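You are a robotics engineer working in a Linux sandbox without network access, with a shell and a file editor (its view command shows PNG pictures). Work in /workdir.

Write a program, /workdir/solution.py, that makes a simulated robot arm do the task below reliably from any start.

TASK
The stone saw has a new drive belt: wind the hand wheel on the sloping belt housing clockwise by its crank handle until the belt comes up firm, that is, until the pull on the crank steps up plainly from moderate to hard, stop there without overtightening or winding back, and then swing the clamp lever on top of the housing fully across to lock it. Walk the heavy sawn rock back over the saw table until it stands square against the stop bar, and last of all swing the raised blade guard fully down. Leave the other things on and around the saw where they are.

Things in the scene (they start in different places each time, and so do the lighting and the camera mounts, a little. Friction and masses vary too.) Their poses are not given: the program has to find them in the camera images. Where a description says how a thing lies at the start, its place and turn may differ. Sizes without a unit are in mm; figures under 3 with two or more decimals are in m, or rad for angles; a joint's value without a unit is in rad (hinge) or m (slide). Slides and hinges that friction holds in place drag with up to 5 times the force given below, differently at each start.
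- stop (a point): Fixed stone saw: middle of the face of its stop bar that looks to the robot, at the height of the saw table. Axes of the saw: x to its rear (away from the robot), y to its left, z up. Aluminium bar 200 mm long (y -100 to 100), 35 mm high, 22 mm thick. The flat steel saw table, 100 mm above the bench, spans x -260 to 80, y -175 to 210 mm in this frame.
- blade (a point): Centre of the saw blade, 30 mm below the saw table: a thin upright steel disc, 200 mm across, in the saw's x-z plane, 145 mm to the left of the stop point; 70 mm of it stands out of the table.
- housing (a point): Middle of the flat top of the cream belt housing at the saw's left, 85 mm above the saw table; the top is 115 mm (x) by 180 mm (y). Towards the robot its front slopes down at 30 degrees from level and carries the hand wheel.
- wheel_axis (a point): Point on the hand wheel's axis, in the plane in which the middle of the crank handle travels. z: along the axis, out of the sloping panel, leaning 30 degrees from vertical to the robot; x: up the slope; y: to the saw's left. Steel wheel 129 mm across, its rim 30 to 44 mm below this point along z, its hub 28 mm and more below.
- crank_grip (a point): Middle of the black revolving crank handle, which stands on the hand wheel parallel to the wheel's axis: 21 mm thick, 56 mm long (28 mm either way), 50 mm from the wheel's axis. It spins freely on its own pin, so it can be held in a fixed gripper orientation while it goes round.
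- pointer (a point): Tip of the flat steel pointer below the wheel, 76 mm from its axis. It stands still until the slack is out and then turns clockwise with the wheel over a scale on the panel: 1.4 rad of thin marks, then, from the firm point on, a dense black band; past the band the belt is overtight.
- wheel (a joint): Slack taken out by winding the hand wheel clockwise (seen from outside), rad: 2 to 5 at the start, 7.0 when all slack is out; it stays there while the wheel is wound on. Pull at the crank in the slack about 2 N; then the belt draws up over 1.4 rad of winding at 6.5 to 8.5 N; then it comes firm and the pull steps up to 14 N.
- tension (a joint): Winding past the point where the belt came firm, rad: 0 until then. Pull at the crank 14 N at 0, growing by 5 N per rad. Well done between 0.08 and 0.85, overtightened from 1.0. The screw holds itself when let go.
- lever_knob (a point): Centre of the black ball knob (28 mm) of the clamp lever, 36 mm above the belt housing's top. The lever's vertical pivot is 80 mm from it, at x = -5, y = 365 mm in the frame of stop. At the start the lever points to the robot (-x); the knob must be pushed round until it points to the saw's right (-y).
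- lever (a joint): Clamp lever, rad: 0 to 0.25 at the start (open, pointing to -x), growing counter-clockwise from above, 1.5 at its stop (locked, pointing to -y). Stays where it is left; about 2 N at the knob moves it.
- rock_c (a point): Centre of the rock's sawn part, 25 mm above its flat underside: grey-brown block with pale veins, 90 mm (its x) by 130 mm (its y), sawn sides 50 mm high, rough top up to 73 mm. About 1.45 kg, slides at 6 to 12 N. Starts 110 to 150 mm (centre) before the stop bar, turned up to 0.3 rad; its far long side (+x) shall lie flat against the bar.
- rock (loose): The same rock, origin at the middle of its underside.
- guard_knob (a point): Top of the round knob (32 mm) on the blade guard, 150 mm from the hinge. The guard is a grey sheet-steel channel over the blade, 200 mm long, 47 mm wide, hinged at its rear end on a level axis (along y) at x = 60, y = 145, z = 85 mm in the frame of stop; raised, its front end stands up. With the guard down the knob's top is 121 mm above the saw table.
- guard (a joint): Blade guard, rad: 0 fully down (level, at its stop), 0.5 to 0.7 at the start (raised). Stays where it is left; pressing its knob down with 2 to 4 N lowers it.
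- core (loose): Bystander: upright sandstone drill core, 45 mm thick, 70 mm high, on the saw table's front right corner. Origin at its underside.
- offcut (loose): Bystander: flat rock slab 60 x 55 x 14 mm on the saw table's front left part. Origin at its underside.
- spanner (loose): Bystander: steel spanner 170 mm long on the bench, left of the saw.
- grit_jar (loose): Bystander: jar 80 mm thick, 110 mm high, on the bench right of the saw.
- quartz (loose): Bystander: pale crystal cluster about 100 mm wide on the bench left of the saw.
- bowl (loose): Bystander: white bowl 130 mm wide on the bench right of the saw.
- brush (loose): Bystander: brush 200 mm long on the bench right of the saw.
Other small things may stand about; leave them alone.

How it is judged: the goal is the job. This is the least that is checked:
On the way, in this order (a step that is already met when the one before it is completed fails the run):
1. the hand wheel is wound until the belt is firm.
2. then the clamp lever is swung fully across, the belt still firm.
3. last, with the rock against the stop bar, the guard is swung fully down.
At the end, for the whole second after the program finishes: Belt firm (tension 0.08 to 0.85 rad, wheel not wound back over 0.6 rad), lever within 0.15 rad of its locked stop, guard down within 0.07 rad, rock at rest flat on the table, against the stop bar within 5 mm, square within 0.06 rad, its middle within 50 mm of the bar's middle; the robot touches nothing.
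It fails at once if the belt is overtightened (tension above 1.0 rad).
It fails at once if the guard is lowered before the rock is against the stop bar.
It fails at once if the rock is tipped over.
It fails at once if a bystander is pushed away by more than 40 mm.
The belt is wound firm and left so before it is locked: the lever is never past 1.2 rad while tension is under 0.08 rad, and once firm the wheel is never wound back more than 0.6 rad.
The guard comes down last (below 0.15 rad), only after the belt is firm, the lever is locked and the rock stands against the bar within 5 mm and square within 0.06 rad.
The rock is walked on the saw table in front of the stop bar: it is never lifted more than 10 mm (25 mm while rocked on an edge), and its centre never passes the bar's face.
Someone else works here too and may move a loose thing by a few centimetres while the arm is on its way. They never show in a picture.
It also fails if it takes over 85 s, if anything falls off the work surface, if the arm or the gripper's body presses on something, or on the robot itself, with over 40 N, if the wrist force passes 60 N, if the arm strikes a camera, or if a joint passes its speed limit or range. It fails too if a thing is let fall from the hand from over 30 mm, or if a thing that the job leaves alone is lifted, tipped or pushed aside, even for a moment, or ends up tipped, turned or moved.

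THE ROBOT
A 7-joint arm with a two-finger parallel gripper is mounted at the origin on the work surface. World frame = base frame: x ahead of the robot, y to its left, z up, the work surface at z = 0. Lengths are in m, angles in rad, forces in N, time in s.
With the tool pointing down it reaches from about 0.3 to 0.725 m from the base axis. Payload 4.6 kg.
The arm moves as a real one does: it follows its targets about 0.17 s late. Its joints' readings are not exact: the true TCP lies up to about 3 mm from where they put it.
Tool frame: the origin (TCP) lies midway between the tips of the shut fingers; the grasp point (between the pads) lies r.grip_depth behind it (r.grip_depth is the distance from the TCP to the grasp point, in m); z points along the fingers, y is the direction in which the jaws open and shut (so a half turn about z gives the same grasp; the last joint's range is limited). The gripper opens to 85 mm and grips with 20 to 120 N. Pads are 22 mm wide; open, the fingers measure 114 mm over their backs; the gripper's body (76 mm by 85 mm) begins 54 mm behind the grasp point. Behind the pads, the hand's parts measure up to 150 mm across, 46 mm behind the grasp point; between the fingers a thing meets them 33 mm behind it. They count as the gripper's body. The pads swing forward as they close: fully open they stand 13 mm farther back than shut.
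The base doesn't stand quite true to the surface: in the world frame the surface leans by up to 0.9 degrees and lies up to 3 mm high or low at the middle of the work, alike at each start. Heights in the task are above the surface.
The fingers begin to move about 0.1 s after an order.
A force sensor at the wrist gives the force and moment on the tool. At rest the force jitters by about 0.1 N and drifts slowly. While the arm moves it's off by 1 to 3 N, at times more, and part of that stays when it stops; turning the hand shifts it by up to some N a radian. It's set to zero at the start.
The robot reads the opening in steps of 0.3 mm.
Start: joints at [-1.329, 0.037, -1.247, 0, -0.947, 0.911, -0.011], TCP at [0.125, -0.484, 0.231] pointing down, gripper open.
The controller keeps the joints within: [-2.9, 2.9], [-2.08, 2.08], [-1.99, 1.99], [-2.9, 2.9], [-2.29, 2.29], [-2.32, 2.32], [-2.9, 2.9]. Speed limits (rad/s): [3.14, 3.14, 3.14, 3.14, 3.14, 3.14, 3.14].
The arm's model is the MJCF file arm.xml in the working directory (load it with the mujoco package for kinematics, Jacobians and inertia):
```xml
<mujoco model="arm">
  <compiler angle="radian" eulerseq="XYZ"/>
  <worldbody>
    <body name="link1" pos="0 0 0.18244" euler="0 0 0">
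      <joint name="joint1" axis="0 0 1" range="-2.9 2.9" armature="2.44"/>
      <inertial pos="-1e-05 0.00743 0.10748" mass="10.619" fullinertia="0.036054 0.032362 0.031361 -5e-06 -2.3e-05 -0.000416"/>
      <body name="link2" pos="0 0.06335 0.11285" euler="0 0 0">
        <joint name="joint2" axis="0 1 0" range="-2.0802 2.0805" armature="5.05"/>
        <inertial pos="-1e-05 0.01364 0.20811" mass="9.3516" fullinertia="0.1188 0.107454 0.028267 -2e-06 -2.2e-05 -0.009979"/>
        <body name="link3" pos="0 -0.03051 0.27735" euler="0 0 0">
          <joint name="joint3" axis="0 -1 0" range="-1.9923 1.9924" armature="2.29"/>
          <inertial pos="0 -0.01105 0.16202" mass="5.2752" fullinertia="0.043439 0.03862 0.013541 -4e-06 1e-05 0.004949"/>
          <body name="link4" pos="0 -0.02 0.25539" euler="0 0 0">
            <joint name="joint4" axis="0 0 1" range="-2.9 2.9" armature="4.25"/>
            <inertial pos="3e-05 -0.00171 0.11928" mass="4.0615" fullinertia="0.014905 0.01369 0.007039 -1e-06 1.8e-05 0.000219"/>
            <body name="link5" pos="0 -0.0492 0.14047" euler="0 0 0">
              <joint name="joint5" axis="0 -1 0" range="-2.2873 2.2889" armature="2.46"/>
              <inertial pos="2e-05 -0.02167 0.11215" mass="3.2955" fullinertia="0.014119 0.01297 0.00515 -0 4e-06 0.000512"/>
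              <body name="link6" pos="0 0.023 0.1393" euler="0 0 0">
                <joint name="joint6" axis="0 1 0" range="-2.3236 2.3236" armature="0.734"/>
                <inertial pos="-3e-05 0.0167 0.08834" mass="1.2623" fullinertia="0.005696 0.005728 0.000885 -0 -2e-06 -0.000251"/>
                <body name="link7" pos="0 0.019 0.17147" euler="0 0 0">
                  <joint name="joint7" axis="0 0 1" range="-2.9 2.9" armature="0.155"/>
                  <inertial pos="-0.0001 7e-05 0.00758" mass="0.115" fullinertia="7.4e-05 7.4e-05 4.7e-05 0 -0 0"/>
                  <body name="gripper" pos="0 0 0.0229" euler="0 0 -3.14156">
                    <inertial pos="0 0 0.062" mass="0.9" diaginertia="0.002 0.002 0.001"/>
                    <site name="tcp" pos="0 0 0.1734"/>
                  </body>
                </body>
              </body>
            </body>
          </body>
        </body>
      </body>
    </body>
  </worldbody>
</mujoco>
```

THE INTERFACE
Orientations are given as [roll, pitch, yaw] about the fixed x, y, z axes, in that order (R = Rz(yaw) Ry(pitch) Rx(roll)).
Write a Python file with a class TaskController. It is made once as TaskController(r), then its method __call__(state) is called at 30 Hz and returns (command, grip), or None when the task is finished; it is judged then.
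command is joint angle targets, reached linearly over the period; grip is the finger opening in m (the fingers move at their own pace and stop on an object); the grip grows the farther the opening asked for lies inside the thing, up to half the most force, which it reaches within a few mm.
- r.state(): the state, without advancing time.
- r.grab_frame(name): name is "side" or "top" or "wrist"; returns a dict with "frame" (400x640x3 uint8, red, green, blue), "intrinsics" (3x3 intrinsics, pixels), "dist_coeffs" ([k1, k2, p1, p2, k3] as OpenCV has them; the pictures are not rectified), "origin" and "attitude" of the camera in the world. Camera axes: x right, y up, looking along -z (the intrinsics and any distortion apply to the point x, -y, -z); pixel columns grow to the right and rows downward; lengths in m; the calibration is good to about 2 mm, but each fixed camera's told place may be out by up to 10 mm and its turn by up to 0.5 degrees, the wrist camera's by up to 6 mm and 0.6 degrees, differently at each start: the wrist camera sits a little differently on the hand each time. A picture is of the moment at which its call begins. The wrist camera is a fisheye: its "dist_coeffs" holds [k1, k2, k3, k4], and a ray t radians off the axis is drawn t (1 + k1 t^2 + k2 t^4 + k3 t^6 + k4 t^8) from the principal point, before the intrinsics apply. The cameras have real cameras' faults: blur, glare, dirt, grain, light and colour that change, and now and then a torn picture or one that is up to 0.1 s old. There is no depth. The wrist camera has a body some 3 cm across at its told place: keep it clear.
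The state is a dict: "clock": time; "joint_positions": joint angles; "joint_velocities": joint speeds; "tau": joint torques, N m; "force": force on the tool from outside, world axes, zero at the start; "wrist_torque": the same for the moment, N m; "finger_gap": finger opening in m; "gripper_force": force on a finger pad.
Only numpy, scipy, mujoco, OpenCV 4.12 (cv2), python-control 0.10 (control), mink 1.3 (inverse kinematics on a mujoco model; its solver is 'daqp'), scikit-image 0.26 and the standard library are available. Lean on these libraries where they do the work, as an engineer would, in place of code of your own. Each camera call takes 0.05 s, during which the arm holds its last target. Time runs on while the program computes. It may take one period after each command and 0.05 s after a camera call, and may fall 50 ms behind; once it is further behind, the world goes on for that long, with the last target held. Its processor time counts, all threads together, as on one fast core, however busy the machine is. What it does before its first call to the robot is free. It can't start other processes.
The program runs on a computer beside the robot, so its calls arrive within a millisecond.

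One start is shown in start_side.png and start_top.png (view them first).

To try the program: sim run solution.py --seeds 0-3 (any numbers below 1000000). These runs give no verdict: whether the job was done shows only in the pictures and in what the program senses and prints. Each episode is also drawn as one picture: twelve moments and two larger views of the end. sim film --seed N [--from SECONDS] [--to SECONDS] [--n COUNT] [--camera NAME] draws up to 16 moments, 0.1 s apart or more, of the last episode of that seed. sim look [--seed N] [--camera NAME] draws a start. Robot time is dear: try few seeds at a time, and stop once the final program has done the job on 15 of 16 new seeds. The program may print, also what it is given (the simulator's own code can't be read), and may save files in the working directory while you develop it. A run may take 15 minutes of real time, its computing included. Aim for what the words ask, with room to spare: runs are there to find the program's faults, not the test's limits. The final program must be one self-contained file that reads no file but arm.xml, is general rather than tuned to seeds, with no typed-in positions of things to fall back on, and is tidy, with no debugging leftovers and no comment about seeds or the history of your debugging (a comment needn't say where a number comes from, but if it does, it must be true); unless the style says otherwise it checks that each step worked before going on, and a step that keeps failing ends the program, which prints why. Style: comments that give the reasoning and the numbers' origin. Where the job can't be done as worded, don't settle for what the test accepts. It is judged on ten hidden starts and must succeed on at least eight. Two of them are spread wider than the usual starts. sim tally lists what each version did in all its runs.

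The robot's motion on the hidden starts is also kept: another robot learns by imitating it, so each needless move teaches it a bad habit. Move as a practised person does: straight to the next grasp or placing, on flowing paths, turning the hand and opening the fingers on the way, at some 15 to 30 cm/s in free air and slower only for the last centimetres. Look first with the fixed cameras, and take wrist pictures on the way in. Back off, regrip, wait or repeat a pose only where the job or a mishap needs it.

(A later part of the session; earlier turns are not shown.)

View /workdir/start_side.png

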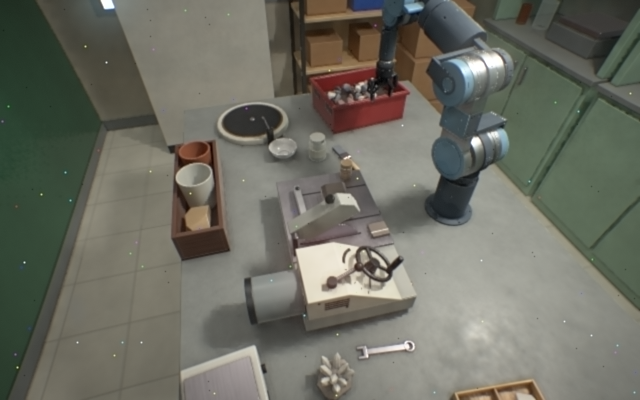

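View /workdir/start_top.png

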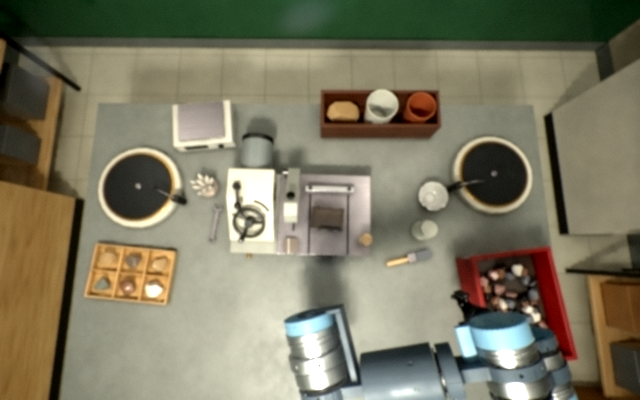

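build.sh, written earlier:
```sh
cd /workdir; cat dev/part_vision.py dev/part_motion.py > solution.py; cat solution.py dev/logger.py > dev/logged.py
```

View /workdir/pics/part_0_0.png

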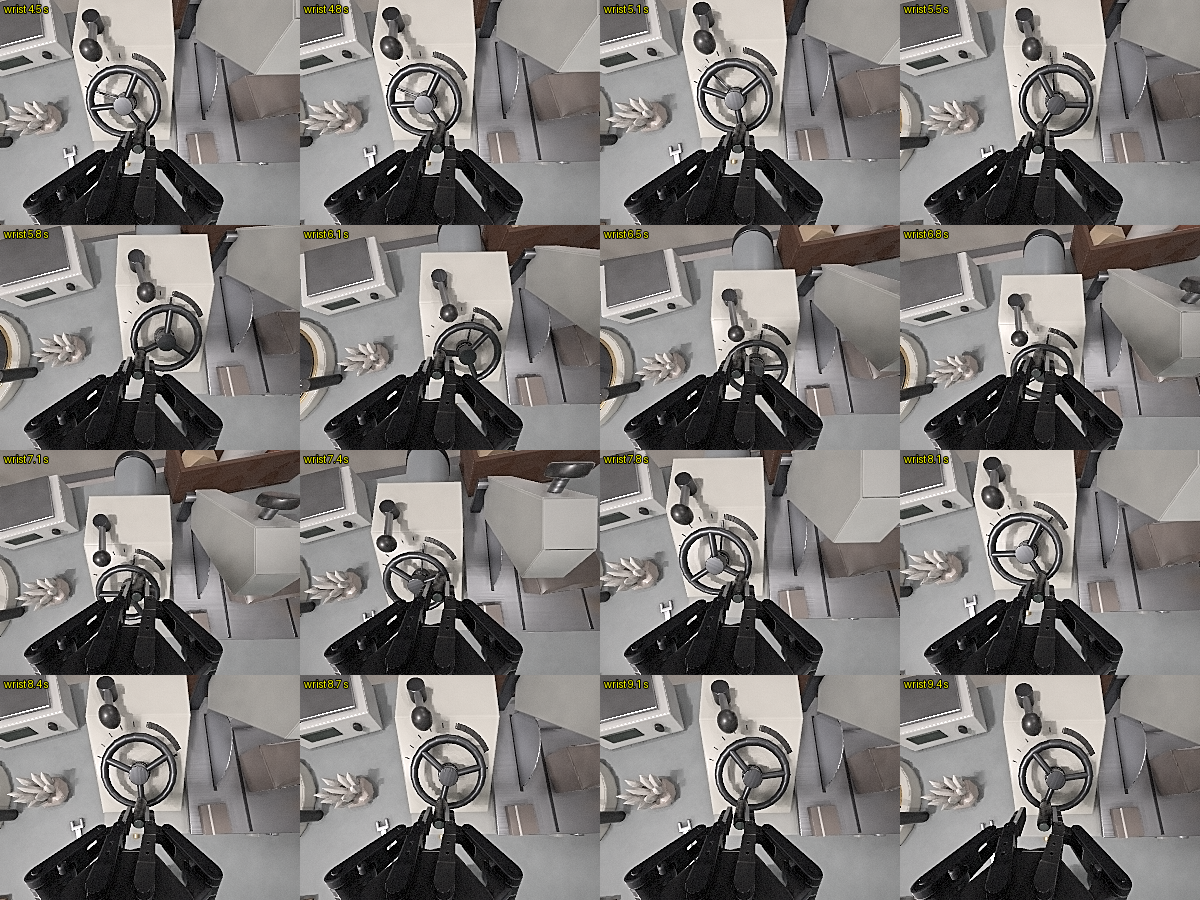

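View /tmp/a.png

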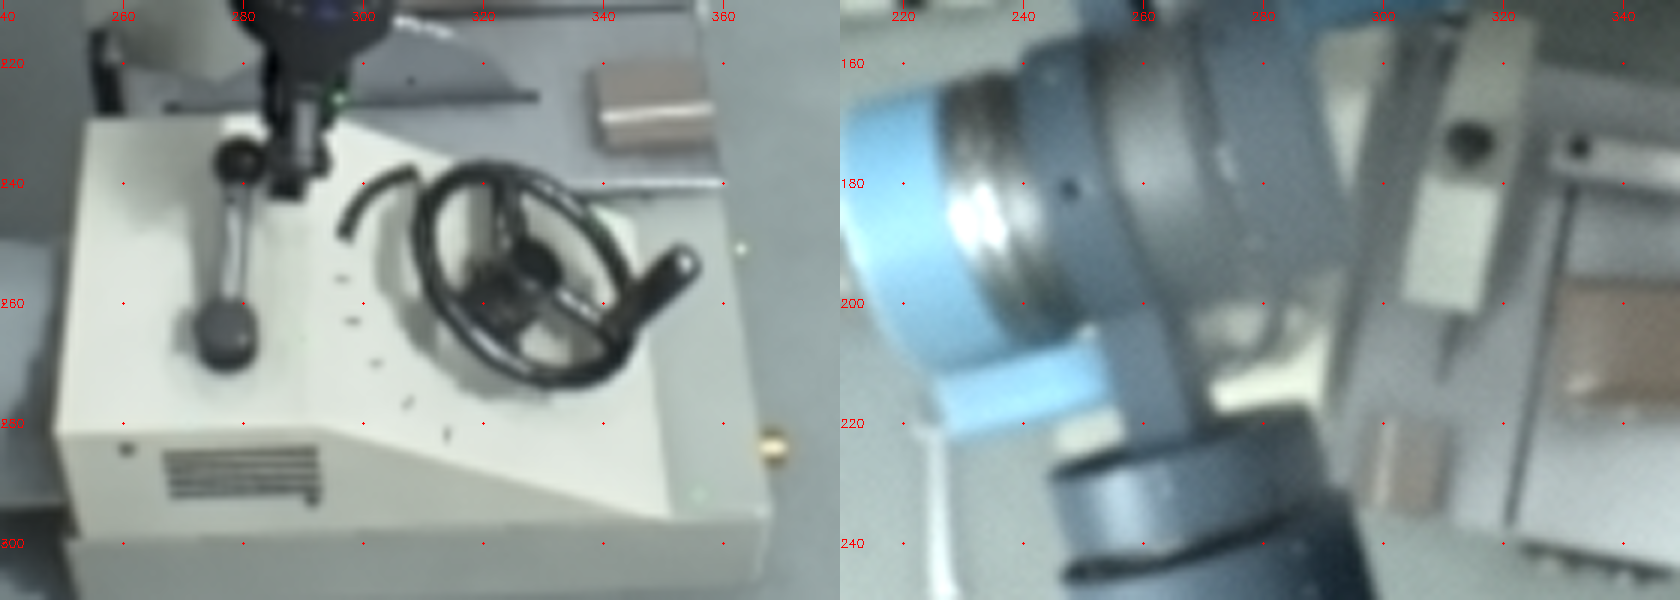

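```bash
cd /workdir; cat > dev/part_motion.py <<'E'


# ------------------------------------------------------------------------- moving

PERIOD = 1 / 30
PICTURE_TIME = 0.05   # given: the arm holds its target this long for each picture
FREE_SPEED = 0.27     # in free air
WORK_SPEED = 0.12     # while pushing something, and for the last centimetres before it
CREEP_SPEED = 0.012   # onto a hard stop: the arm's 0.17 s lag then overruns by 2 mm
ACCELERATION = 0.7
BUMP_FORCE = 15.0     # well above the sensor's 1 to 3 N of error in motion
WORK_FORCE = 35.0     # above the worst drag (guard, 5 x 4 N), well below the wrist's 60 N
JOINT_SPEED = 2.4     # of the 3.14 rad/s allowed


def hand(tilt, yaw=0.0, spin=0.0):
    """Tool axes in the saw's frame: fingers down and leaning `tilt` away from the robot,
    jaws across, the wrist camera on the far side, where it is highest. Yaw turns all of
    that about the vertical; spin turns the hand about its fingers, in the same sense."""
    return turn(yaw * Z) @ turn(-tilt * Y) @ turn(spin * Z) @ np.diag([1.0, -1.0, -1.0])


def ease(share):
    share = np.clip(share, 0, 1)
    return share * share * (3 - 2 * share)


def rotation_between(first, second):
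    return Rotation.from_matrix(second[:3, :3] @ first[:3, :3].T).as_rotvec()


class Arm:
    """Cartesian motion. The methods that move are generators of (joint targets, grip)."""

    def __init__(self, state):
        self.model = mujoco.MjModel.from_xml_path("arm.xml")
        self.data = mujoco.MjData(self.model)
        self.solver = mink.Configuration(self.model)
        self.reach = mink.FrameTask("tcp", "site", position_cost=10.0, orientation_cost=3.0)
        # The spare freedom shares the elbow's bend between joints 3 and 5.
        self.posture = mink.PostureTask(self.model, 0.02 * np.array([0, 0, 1, 1, 1, 0, 0]), gain=0.02)
        self.posture.set_target(np.array([0, 0, -1.0, 0, -1.0, 0, 0]))
        self.limits = [mink.ConfigurationLimit(self.model, min_distance_from_limits=0.05)]
        self.history = deque(maxlen=4)  # (time, tool pose) over the last 0.1 s
        self.grip, self.bias, self.step = 0.085, np.zeros(3), PERIOD
        self.sense(state)
        self.stop()

    def sense(self, state):
        self.state, self.clock = state, state["clock"]
        self.data.qpos[:] = state["joint_positions"]
        mujoco.mj_kinematics(self.model, self.data)
        self.tool = pose(self.data.site("tcp").xpos, self.data.site("tcp").xmat.reshape(3, 3))
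        self.history.append((self.clock, self.tool))

    @property
    def force(self):
        return self.state["force"] - self.bias

    def twist(self, camera):
        """Velocity of a camera on the hand, in its own axes."""
        then, tool = self.history[0]
        back = np.linalg.inv(camera) @ tool @ np.linalg.inv(self.tool) @ camera
        return -np.r_[back[:3, 3], rotation_between(np.eye(3), back)] / max(self.clock - then, PERIOD)

    def command(self, position, rotation):
        self.target = pose(position, rotation)
        self.reach.set_target(mink.SE3.from_matrix(self.target))
        before = self.solver.q.copy()
        for _ in range(3):
            self.solver.integrate_inplace(mink.solve_ik(
                self.solver, [self.reach, self.posture], 1.0, "daqp", 1e-4, limits=self.limits), 1.0)
        change = self.solver.q - before
        excess = max(1.0, np.abs(change).max() / (JOINT_SPEED * self.step))
        self.solver.update(before + change / excess)
        if np.linalg.norm(self.reach.compute_error(self.solver)[:3]) > 0.02:
            raise Failure("the arm cannot reach where it has to go")
        return self.solver.q.copy(), self.grip

    def stop(self):
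        """Drop the lead that the target has over the arm, and with it the push."""
        self.solver.update(self.state["joint_positions"])
        self.target, self.speed = self.tool.copy(), 0.0

    def hold(self, seconds, until=lambda: False):
        self.speed, end = 0.0, self.clock + seconds
        while self.clock < end and not until():
            yield self.solver.q.copy(), self.grip

    def pace(self, allowed):
        """Bring the speed towards what is allowed; returns this period's length of path."""
        self.speed = np.clip(allowed, self.speed - 2 * ACCELERATION * self.step,
                             self.speed + ACCELERATION * self.step)
        return self.speed * self.step

    def travel(self, points, rotation, arrive=0.0, gently=0.0, turned_by=0.95, via=None,
               goal=None, each=None):
        """Move through free air on the spline that rounds off the corners of `points`.

        arrive: the speed at the end, for flowing into the next move.
        gently: the length of the last stretch, which is taken slowly.
        turned_by: the share of the way after which the hand has its new rotation.
        via: a rotation that the hand's turning bends towards on the way.
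        goal: gives the latest pose for the path's end; the path bends over to it.
        each: is called every period with the length of path left.
        Returns False if the hand ran into something.
        """
        start = self.target
        corners = np.vstack([start[:3, 3], points])
        degree = min(3, len(corners) - 1)
        knots = np.r_[np.zeros(degree), np.linspace(0, 1, len(corners) - degree + 1), np.ones(degree)]
        path = BSpline(knots, corners, degree)(np.linspace(0, 1, 200))
        legs = np.diff(path, axis=0)
        along = np.r_[0, np.cumsum(np.linalg.norm(legs, axis=1) + 1e-9)]
        whole = rotation_between(start, rotation)
        half = whole / 2 if via is None else rotation_between(start, via)

        # Slow down in time for bends and for the end, and leave the hand time to turn:
        # its tilt swings the wrist, 0.37 m behind the TCP, much farther than its spin does.
        bend = np.linalg.norm(np.diff(unit(legs), axis=0), axis=1) / np.diff(along)[1:]
        swing = np.linalg.norm(rotation[:3, 2] - start[:3, 2])
        top = min(FREE_SPEED, along[-1] * turned_by / max(3 * swing, 0.8 * np.linalg.norm(whole), 1e-6))
        cap = np.r_[top, np.sqrt(1.5 * ACCELERATION / (bend + 1e-6)).clip(0.03, top), arrive]
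        cap = np.where(along[-1] - along < gently, np.minimum(cap, WORK_SPEED), cap)
        braking = 1.4 * ACCELERATION * along
        cap = np.minimum.accumulate((cap ** 2 + braking)[::-1])[::-1] - braking

        done, shift = 0.0, np.zeros(6)
        load = np.linalg.norm(self.force)  # a push left over from the last contact
        while done < along[-1]:
            allowed = np.sqrt(max(np.interp(done, along, cap), 0.01 ** 2))
            if goal:
                latest = goal()
                pending = np.r_[latest[:3, 3] - path[-1], rotation_between(rotation, latest)] - shift
                size = np.linalg.norm(pending * [1, 1, 1, 0.1, 0.1, 0.1])
                shift += pending * self.step * min(6.0, 0.12 / (size + 1e-9))
                if size > 0.004:  # take a large correction in before the last stretch is begun
                    allowed = min(allowed, max(2.5 * (along[-1] - done - 0.04 - size), 0))
            done += self.pace(allowed)
            if done >= along[-1] and arrive:
                return True  # the next move carries on from here within this same period
            share = ease(done / along[-1] / turned_by)
            position = [np.interp(done, along, axis) for axis in path.T] + share * shift[:3]
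            turned = turn(share * shift[3:]) @ turn(2 * share * (1 - share) * half + share ** 2 * whole)
            if each:
                each(along[-1] - done)
            yield self.command(position, turned @ start[:3, :3])
            force = np.linalg.norm(self.force)
            if force > BUMP_FORCE + (load if done < 0.04 else 0):
                self.stop()
                return False
            if done > 0.06 and force < 5:  # nothing is touched: this is the sensor's error
                self.bias += 0.1 * self.force
        self.speed = 0.0
        return True

    def push(self, track, length, rise):
        """Push something along until it meets its hard stop, expected after `length`.

        track gives the tool's pose at each distance. The last 3 mm and up to 10 mm more are
        crept, until the force has grown by `rise` over the drag. Returns how far from the
        expected place the tool was stopped, along the push, or None if it met nothing.
        """
        end = track(length)[:3, 3]
        ahead = unit(track(length + 0.001)[:3, 3] - end)
        gap = self.target[:3, 3] - track(0.0)[:3, 3]  # where the approach handed over
        twist = rotation_between(track(0.0), self.target)
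        done, drag = 0.0, deque(maxlen=15)
        while done < length + 0.010:
            left = max(length - 0.003 - done, 0)
            done += self.pace(min(WORK_SPEED, CREEP_SPEED + np.sqrt(0.7 * ACCELERATION * left), CREEP_SPEED + 8 * left))
            tool, fade = track(done), 1 - ease(done / 0.025)
            yield self.command(tool[:3, 3] + fade * gap, turn(fade * twist) @ tool[:3, :3])
            drag.append(-self.force @ ahead)
            miss = (self.tool[:3, 3] - end) @ ahead
            if np.linalg.norm(self.force) > WORK_FORCE or (miss > -0.006 and drag[-1] > np.median(drag) + rise):
                self.stop()
                return miss
        self.speed = 0.0
        return None


# ------------------------------------------------------------------------ the job

PAST_FIRM = 0.45     # the middle of the well-done range, 0.08 to 0.85
MOST_WINDING = 7.6   # the given 5 rad of slack and 1.4 rad of drawing up, and some to spare
TRIES = 3


def firm_point(wound, pull):
    """The winding at which the belt came firm, or None if it has not yet.

    The slack may drag with anything from 2 to 10 N, so the step at its end may be plain
    or missing, and counting steps is no use. Only the firm belt steps up to 14 N: look
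    for a step of over 3 N (the least to expect is 4) to a level midway between 10 and 14.
    """
    wound, pull = np.array(wound), np.array(pull)
    behind = wound[-1] - wound
    now, before = pull[behind < 0.2], pull[(behind > 0.3) & (behind < 0.9)]
    if len(before) < 5:
        return None
    high, low = np.median(now), np.median(before)
    # Should the step itself be blurred, 16 N is reached 0.4 rad after it.
    if not (high > 12 and high > low + 3 or high > 16):
        return None
    # The step lies where the sum of the pulls, less the level halfway up it, is least.
    recent = behind < 0.6
    return wound[recent][np.cumsum(pull[recent] - (high + low) / 2).argmin()]


class TaskController:
    def __init__(self, r):
        self.robot = r
        self.scene = Scene()
        self.arm = Arm(r.state())
        self.watching = None    # what wrist pictures are being taken for, if anything
        self.thinking = None    # the unfinished work on the last of them
        self.picture_due = False
        self.next_look = 0.0
        self.plan = self.job()

    def __call__(self, state):
        arm = self.arm
        arm.sense(state)
        # A picture holds the arm back; half of that is made up before it and half after.
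        arm.step = PERIOD
        if self.picture_due:
            self.picture_due, self.next_look = False, arm.clock + 0.2
            if self.watching:
                self.thinking = self.watching(self.wrist_picture())
                arm.step += PICTURE_TIME / 2
        elif self.watching and not self.thinking and arm.clock >= self.next_look:
            self.picture_due = True
            arm.step += PICTURE_TIME / 2
        began = time.thread_time()
        if self.thinking:  # little more than half a period's work, so the motion never stalls
            for _ in self.thinking:
                if time.thread_time() - began > 0.55 * PERIOD:
                    break
            else:
                self.thinking = None
        try:
            return next(self.plan, None)
        except Failure as failure:
            print(f"Stopped at {arm.clock:.1f} s: {failure}.")
            return None

    def job(self):
        self.survey()
        yield from self.insist(self.take_crank, "could not take hold of the crank")
        yield from self.wind()
        yield from self.insist(self.lock_lever, "could not lock the lever")
        yield from self.insist(self.set_rock, "could not set the rock against the bar")
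        yield from self.insist(self.lower_guard, "could not lower the guard")
        yield from self.withdraw(0.06)
        yield from self.arm.hold(0.15)  # the arm's lag
        print(f"Done in {self.arm.clock:.1f} s.")

    def insist(self, step, complaint):
        """Run a step, which returns what went wrong or None, until it has worked."""
        for attempt in range(TRIES):
            trouble = yield from step(again=attempt > 0)
            if trouble is None:
                return
            print(f"At {self.arm.clock:.1f} s {trouble}.")
            self.watching = None
            yield from self.withdraw(0.09)
        raise Failure(complaint)

    def withdraw(self, distance):
        """Draw the fingers straight back."""
        tool = self.arm.target
        yield from self.arm.travel([tool[:3, 3] - distance * tool[:3, 2]], tool[:3, :3])

    # Looking

    def fixed_picture(self, name):
        """The median of three frames, which drops a torn one and some of the grain."""
        shots = [self.robot.grab_frame(name) for _ in range(3)]
        a, b, c = (shot["frame"] for shot in shots)
        return Picture(name, dict(shots[0], frame=np.clip(c, np.minimum(a, b), np.maximum(a, b))))

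    def wrist_picture(self):
        picture = Picture("wrist", self.robot.grab_frame("wrist"))
        picture.twist = self.arm.twist(picture.told)
        return picture

    def survey(self):
        scene = self.scene
        for _ in range(TRIES):  # without the pads, the camera's told place has to do
            if finish(scene.see_pads(self.wrist_picture(), self.arm.tool)):
                break
        for _ in range(TRIES):
            pictures = [self.fixed_picture(name) for name in ("top", "side")]
            scene.find_saw(pictures)
            matched = [picture for picture in pictures if finish(scene.see_saw(picture))]
            if matched:
                break
        else:
            raise Failure("the saw was not found in the fixed cameras")
        for picture in matched:
            for joint in JOINTS:
                scene.see_joint(picture, joint)
        finish(scene.see_rock(pictures[0]))

    def look_again(self, joint):
        """After a mishap: forget a part's angle and read it afresh with the arm at rest."""
        yield from self.arm.hold(0.3)
        self.scene.evidence[joint][:] = 0
        for picture in (self.wrist_picture(), self.fixed_picture("side")):
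            finish(self.scene.see_saw(picture))
            self.scene.see_joint(picture, joint)

    def watch_saw(self, picture):
        if (yield from self.scene.see_saw(picture)):
            for joint in JOINTS:
                yield
                self.scene.see_joint(picture, joint)

    def watch_rock(self, picture):
        yield from self.scene.see_saw(picture)
        yield from self.scene.see_rock(picture)

    def on_saw(self, *points):
        return place(self.scene.saw, np.array(points))

    def tip(self):
        """Where the TCP is, in the saw's frame."""
        return place(np.linalg.inv(self.scene.saw), self.arm.tool[:3, 3])

    # The belt

    def take_crank(self, again):
        arm, scene = self.arm, self.scene
        opening = 0.055  # 17 mm to spare on either side of the handle

        def grasp():
            # Finger tips at the handle's middle: the pads hold its upper half and pass
            # over the lever's knob, whose top is 7 mm below that level.
            handle = place(WHEEL, CRANK_RADIUS * spoke(scene.angle("crank")) - 0.002 * Z)
            return scene.saw @ pose(handle, hand(WHEEL_LEAN))

        def on_the_way(left):
            self.watching = self.watch_saw if 0.025 < left < 0.5 else None
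            if left < 0.4:  # the fingers need 0.3 s to shut, so they start just before arriving
                arm.grip = opening if left > 0.003 else 0.0

        if again:
            yield from self.look_again("crank")
        end = grasp()
        route = [end[:3, 3] - back * end[:3, 2] for back in (0.10, 0.05, 0.0)]
        via = None
        if not again:
            # Pass 50 mm above and before the raised guard's nose. The hand tilts late,
            # or the wrist would pass close to the base axis and whip joint 1 round.
            route = [arm.target[:3, 3] + mm(60, 70, 90),
                     *self.on_saw(mm(-220, -80, 260), mm(-220, 200, 260)), *route]
            via = scene.saw[:3, :3] @ hand(-0.2, -0.3)
        arrived = yield from arm.travel(route, end[:3, :3], gently=0.05, via=via, goal=grasp,
                                        each=on_the_way)
        self.watching = self.thinking = None
        if arrived:
            yield from arm.hold(1.5, lambda: arm.state["gripper_force"] > 30)
            if abs(arm.state["finger_gap"] - HANDLE_THICKNESS) < 0.005:
                return None
        arm.grip = opening
        yield from arm.hold(0.4)
        return "the fingers missed the handle" if arrived else "the hand bumped on the way to the crank"

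    def wind(self):
        """Wind clockwise, feeling the pull, to PAST_FIRM beyond its step, and let go."""
        arm, scene = self.arm, self.scene
        axes, rotation = scene.saw[:3, :3] @ WHEEL[:3, :3], arm.target[:3, :3]
        first, radius = scene.angle("crank"), CRANK_RADIUS
        centre = arm.target[:3, 3] - radius * axes @ spoke(first)
        led, felt, rate = 0.0, 0.0, 0.0  # winding as commanded and as measured; its speed
        wound, pull, firm = [], [], None
        while firm is None or led < firm + PAST_FIRM:
            x, y, _ = (arm.tool[:3, 3] - centre) @ axes
            felt += wrap(first - np.arctan2(y, x) - felt)
            outward, backward = axes @ spoke(first - felt), axes @ spoke(first - felt + np.pi / 2)
            if felt > 0.1:
                wound.append(felt)
                pull.append(arm.force @ backward)
                firm = firm or firm_point(wound, pull)
            if arm.state["finger_gap"] < HANDLE_THICKNESS - 0.008:
                raise Failure("the crank slipped from the fingers")
            if felt > MOST_WINDING or np.linalg.norm(arm.force) > 45:
                arm.stop()
                yield from arm.hold(0.1)
                raise Failure("the wheel jammed, or the belt never came firm")
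            # Give way to the forces that do not turn the wheel, at 0.2 mm/s per N: with
            # some 5 N/mm in the arm, that is slow enough for its lag.
            give = 0.0002 * arm.step
            centre += give * (arm.force - arm.force @ backward * backward)
            radius += give * 0.5 * arm.force @ outward
            # The belt cannot be firm before 3.4 rad. From there on 1.4 rad/s leaves room
            # to stop: the lag is then 0.24 rad and noticing the step takes 0.1 rad more.
            allowed = np.interp(led, [2.2, 3.0], [2.0, 1.4])
            if firm is not None:
                allowed = min(allowed, 0.3 + 7 * (firm + PAST_FIRM - led))
            rate = min(rate + 5.0 * arm.step, allowed)
            led += rate * arm.step
            yield arm.command(centre + radius * axes @ spoke(first - led), rotation)
        self.wlog = wound, pull, firm, first, radius, centre
        yield from arm.hold(0.1)
        arm.grip = 0.046  # as wanted for the lever's knob
        yield from arm.hold(1.0, lambda: arm.state["finger_gap"] > HANDLE_THICKNESS + 0.003)

    # The lever

    def lock_lever(self, again):
        """Straddle the knob and push it round with the trailing pad. The hand turns with
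        the lever: a pad that has to slide on the ball jams on it instead."""
        arm, scene = self.arm, self.scene
        play = arm.grip / 2 - LEVER_BALL

        def straddle(angle, offset):
            # The tips, 4 mm behind the TCP at this opening, are 10 mm below the knob's
            # centre and 8 mm above the wheel's rim. The tilt is for reach.
            rotation = hand(0.18, spin=angle)
            return scene.saw @ pose(lever_knob(angle) + rotation @ [0, offset, 0.014], rotation)

        if again:
            yield from self.look_again("lever")
        first = scene.angle("lever")
        end, tool = straddle(first, 0.0), arm.target
        route = [tool[:3, 3] - (0.01 if again else 0.06) * tool[:3, 2],
                 *[end[:3, 3] - back * end[:3, 2] for back in (0.075, 0.03, 0.0)]]
        if not (yield from arm.travel(route, end[:3, :3], arrive=0.04, gently=0.03, turned_by=0.9)):
            return "the hand bumped on the way to the lever"

        def track(distance):  # first the play is taken up, then the lever turns
            return straddle(first + max(distance - play, 0) / LEVER_LENGTH, min(distance, play))

        miss = yield from arm.push(track, play + (LEVER_LOCKED - first) * LEVER_LENGTH, 6.0)
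        print('lever', first, miss)
        if miss is None or abs(miss) > 0.007:  # 0.09 rad of the 0.15 allowed
            return "the lever was not felt to reach its stop"
        return None

    # The rock

    def set_rock(self, again):
        """The rock is too wide to grasp. Two spread fingers push it low on its near side,
        with its centre of mass between them, so that it follows them and cannot tip."""
        arm, scene = self.arm, self.scene
        opening, run_up = 0.055, 0.012

        def pusher(x, y, yaw, before=0.0):
            # Tilted 0.3 rad, which keeps the knuckles off the rock, the pads' leading
            # corners are 8 mm ahead of the TCP and 22 mm above the table.
            back = (ROCK_HALF[0] + 0.008 + before) * spoke(yaw)
            return scene.saw @ pose(np.array([x, y, 0.014]) - back, hand(0.3, yaw))

        def ready():
            # Unseen so far, the rock is approached from the table's front, looking on the way.
            return pusher(*(mm(-170, 0, 0) if scene.rock is None else scene.rock), before=run_up)

        def on_the_way(left):  # look to the last, for someone may have moved the rock
            self.watching = self.watch_rock if 0.04 < left < 0.33 else None
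            arm.grip = opening if left < 0.4 else arm.grip

        here, end = self.tip(), ready()
        ahead, up = scene.saw[:3, 0], scene.saw[:3, 2]
        route = [end[:3, 3] - back * ahead + height * up
                 for back, height in ((0.035, 0.17), (0.025, 0.06), (0.015, 0.0), (0.0, 0.0))]
        if here[1] > GUARD_HINGE[1]:  # up off the knob, then 40 mm over the raised guard
            route = [*self.on_saw(here + mm(-6, 0, 40), here + mm(-25, 0, 135), mm(-165, 150, 270)), *route]
        else:
            route = [self.on_saw(here + mm(-40, 0, 50))[0], *route[1:]]
        arrived = yield from arm.travel(route, end[:3, :3], arrive=0.07, gently=0.05, turned_by=0.7,
                                        goal=ready, each=on_the_way)
        self.watching = self.thinking = None
        if not arrived:
            return "the hand bumped on the way to the rock"
        if scene.rock is None:
            return "the rock was not seen"

        x, y, yaw = scene.rock
        run = max(-ROCK_HALF[0] - x, 0.002)
        # Steer for the bar's middle, but no more obliquely than the pads' friction carries.
        drift = -np.clip(y, -0.3 * run, 0.3 * run)

        def track(distance):
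            pushed = max(distance - run_up, 0)
            share = ease(pushed / run / 0.85)
            return pusher(x + pushed, y + share * drift, yaw * (1 - share), max(run_up - distance, 0))

        miss = yield from arm.push(track, run_up + run, 7.0)
        print('rock', scene.rock, miss)
        if miss is None or abs(miss) > 0.005:
            return "the rock was not felt to meet the bar"

        # On the way up to the guard, see that the rock stands as it was felt to.
        scene.rock = np.array([-ROCK_HALF[0], y + drift, 0.0])
        return None

    # The guard

    def lower_guard(self, again):
        """Put the shut fingers' tips on the knob and follow its arc down."""
        arm, scene = self.arm, self.scene
        size = np.linalg.norm(GUARD_KNOB)

        def presser(angle):
            # The tips' rear corners touch, so the TCP is 7 mm on from the knob's middle.
            rotation = hand(0.15)
            return scene.saw @ pose(place(guard_frame(angle), GUARD_KNOB) + rotation @ mm(7, 0, 0), rotation)

        def on_the_way(_):
            self.watching = self.watch_rock if 0.03 < self.tip()[2] < 0.17 else None
            if self.tip()[2] > 0.06:
                arm.grip = 0.0

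        if again:
            yield from self.look_again("guard")
        first = scene.angle("guard") + 0.08  # 12 mm above the knob
        here, end = self.tip(), presser(first)
        above = place(guard_frame(first), GUARD_KNOB)
        route = [presser(first + 0.15)[:3, 3] + 0.025 * Z, end[:3, 3]]
        if not again:  # rise clear of the rock and of the guard's side before crossing over
            route = [*self.on_saw(here + mm(-18, 0, 15), here + mm(-20, 0, 120),
                                  [above[0] - 0.03, 0.045, above[2] + 0.045]), *route]
        arrived = yield from arm.travel(route, end[:3, :3], arrive=0.08, each=on_the_way)
        self.watching = self.thinking = None
        print('rock after', scene.rock)
        if not arrived:
            return "the hand bumped on the way to the guard"
        miss = yield from arm.push(lambda distance: presser(first - distance / size), first * size, 6.0)
        print('guard', first, miss)
        if miss is None or abs(miss) > 0.006:  # 0.04 rad of the 0.07 allowed
            return "the guard was not felt to reach its stop"
        return None
E
sh dev/build.sh; sim run dev/logged.py --seeds 0 --film; python dev/an.py
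```

View /tmp/a.png

View /tmp/b.png

```text
seed 0: ran (21.83 s, 0.13 s of it while the program computed)
  peaks (forces smoothed over 0.04 s; joint_speed as a share of its limit): {'wrist_N': 21.31, 'joint_speed': 0.53}
  printed:
    lever 0.20000000000000004 0.0011212877344278416
    rock [-0.118  0.01   0.12 ] -0.0005137194345309767
    rock after [-4.30000000e-02 -3.00000000e-03 -3.33066907e-16]
    guard 0.6799999999999998 0.0013876337923813351
    Done in 20.4 s.
    data/r_1799218152224010031.pkl
seed 0 drawn, picture: /workdir/pics/film_15_0.png
1 run
[(np.float64(0.0), 'insist/take_crank/travel'), (np.float64(4.42), 'insist/take_crank/hold'), (np.float64(4.68), 'wind'), (np.float64(8.92), 'wind/hold'), (np.float64(9.18), 'insist/lock_lever/travel'), (np.float64(10.58), 'insist/lock_lever/push'), (np.float64(12.38), 'insist/set_rock/travel'), (np.float64(15.17), 'insist/set_rock/push'), (np.float64(16.4), 'insist/lower_guard/travel'), (np.float64(18.05), 'insist/lower_guard/push'), (np.float64(19.62), 'withdraw/travel'), (np.float64(20.22), 'hold'), (np.float64(20.38), '')]
cpu max [0.048 0.048 0.048 0.051 0.052 0.053 0.056 0.483] dt (array([0.033, 0.083, 0.517]), array([556,  16,   1]))
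(np.float64(5.898125717116161), np.float64(-2.5132741228718345), np.float64(0.0508983924123339), array([0.528, 0.199, 0.2  ])) 6.1435626251433995
0.0  [1.    2.548 0.    0.   ] None
2.25 insist/take_crank/travel [ 0.727  3.447 -0.021  0.312] None
2.5 insist/take_crank/travel [ 0.781  0.72  -0.019  0.308] None
2.75 insist/take_crank/travel [ 0.742  2.169 -0.019  0.298] None
3.0 insist/take_crank/travel [ 0.823  2.041 -0.013  0.298] None
3.25 insist/take_crank/travel [ 0.778  3.451 -0.004  0.298] None
3.5 insist/take_crank/travel [0.91  3.022 0.005 0.289] None
3.75 insist/take_crank/travel [0.928 1.391 0.007 0.271] None
4.0 insist/take_crank/travel [0.844 1.866 0.004 0.188] None
13.72 insist/set_rock/travel [ 0.833  1.744 -0.01   0.341] (np.float32(0.17745227), array([-0.224, -0.057,  0.345]))
13.97 insist/set_rock/travel [ 0.821  1.846 -0.012  0.343] (np.float32(0.1515665), array([-0.117,  0.005,  0.12 ]))
14.22 insist/set_rock/travel [ 0.846  2.207 -0.015  0.311] (np.float32(0.18276663), array([-0.117,  0.012,  0.15 ]))
14.47 insist/set_rock/travel [ 0.797  1.431 -0.017  0.267] (np.float32(0.1569751), array([-0.116,  0.01 ,  0.12 ]))
14.72 insist/set_rock/travel [ 0.8    2.794 -0.011  0.241] (np.float32(0.19974886), array([-0.118,  0.01 ,  0.12 ]))
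16.83 insist/lower_guard/travel [ 0.88   0.564 -0.017  0.162] (np.float32(0.2842985), array([-0.043, -0.003, -0.   ]))
17.08 insist/lower_guard/travel [ 0.885  0.169 -0.011  0.261] (np.float32(0.15237188), array([-0.18 ,  0.089,  0.135]))
17.33 insist/lower_guard/travel [ 0.66   0.997 -0.002  0.267] (np.float32(0.22506899), array([-0.13 ,  0.1  , -0.255]))
```

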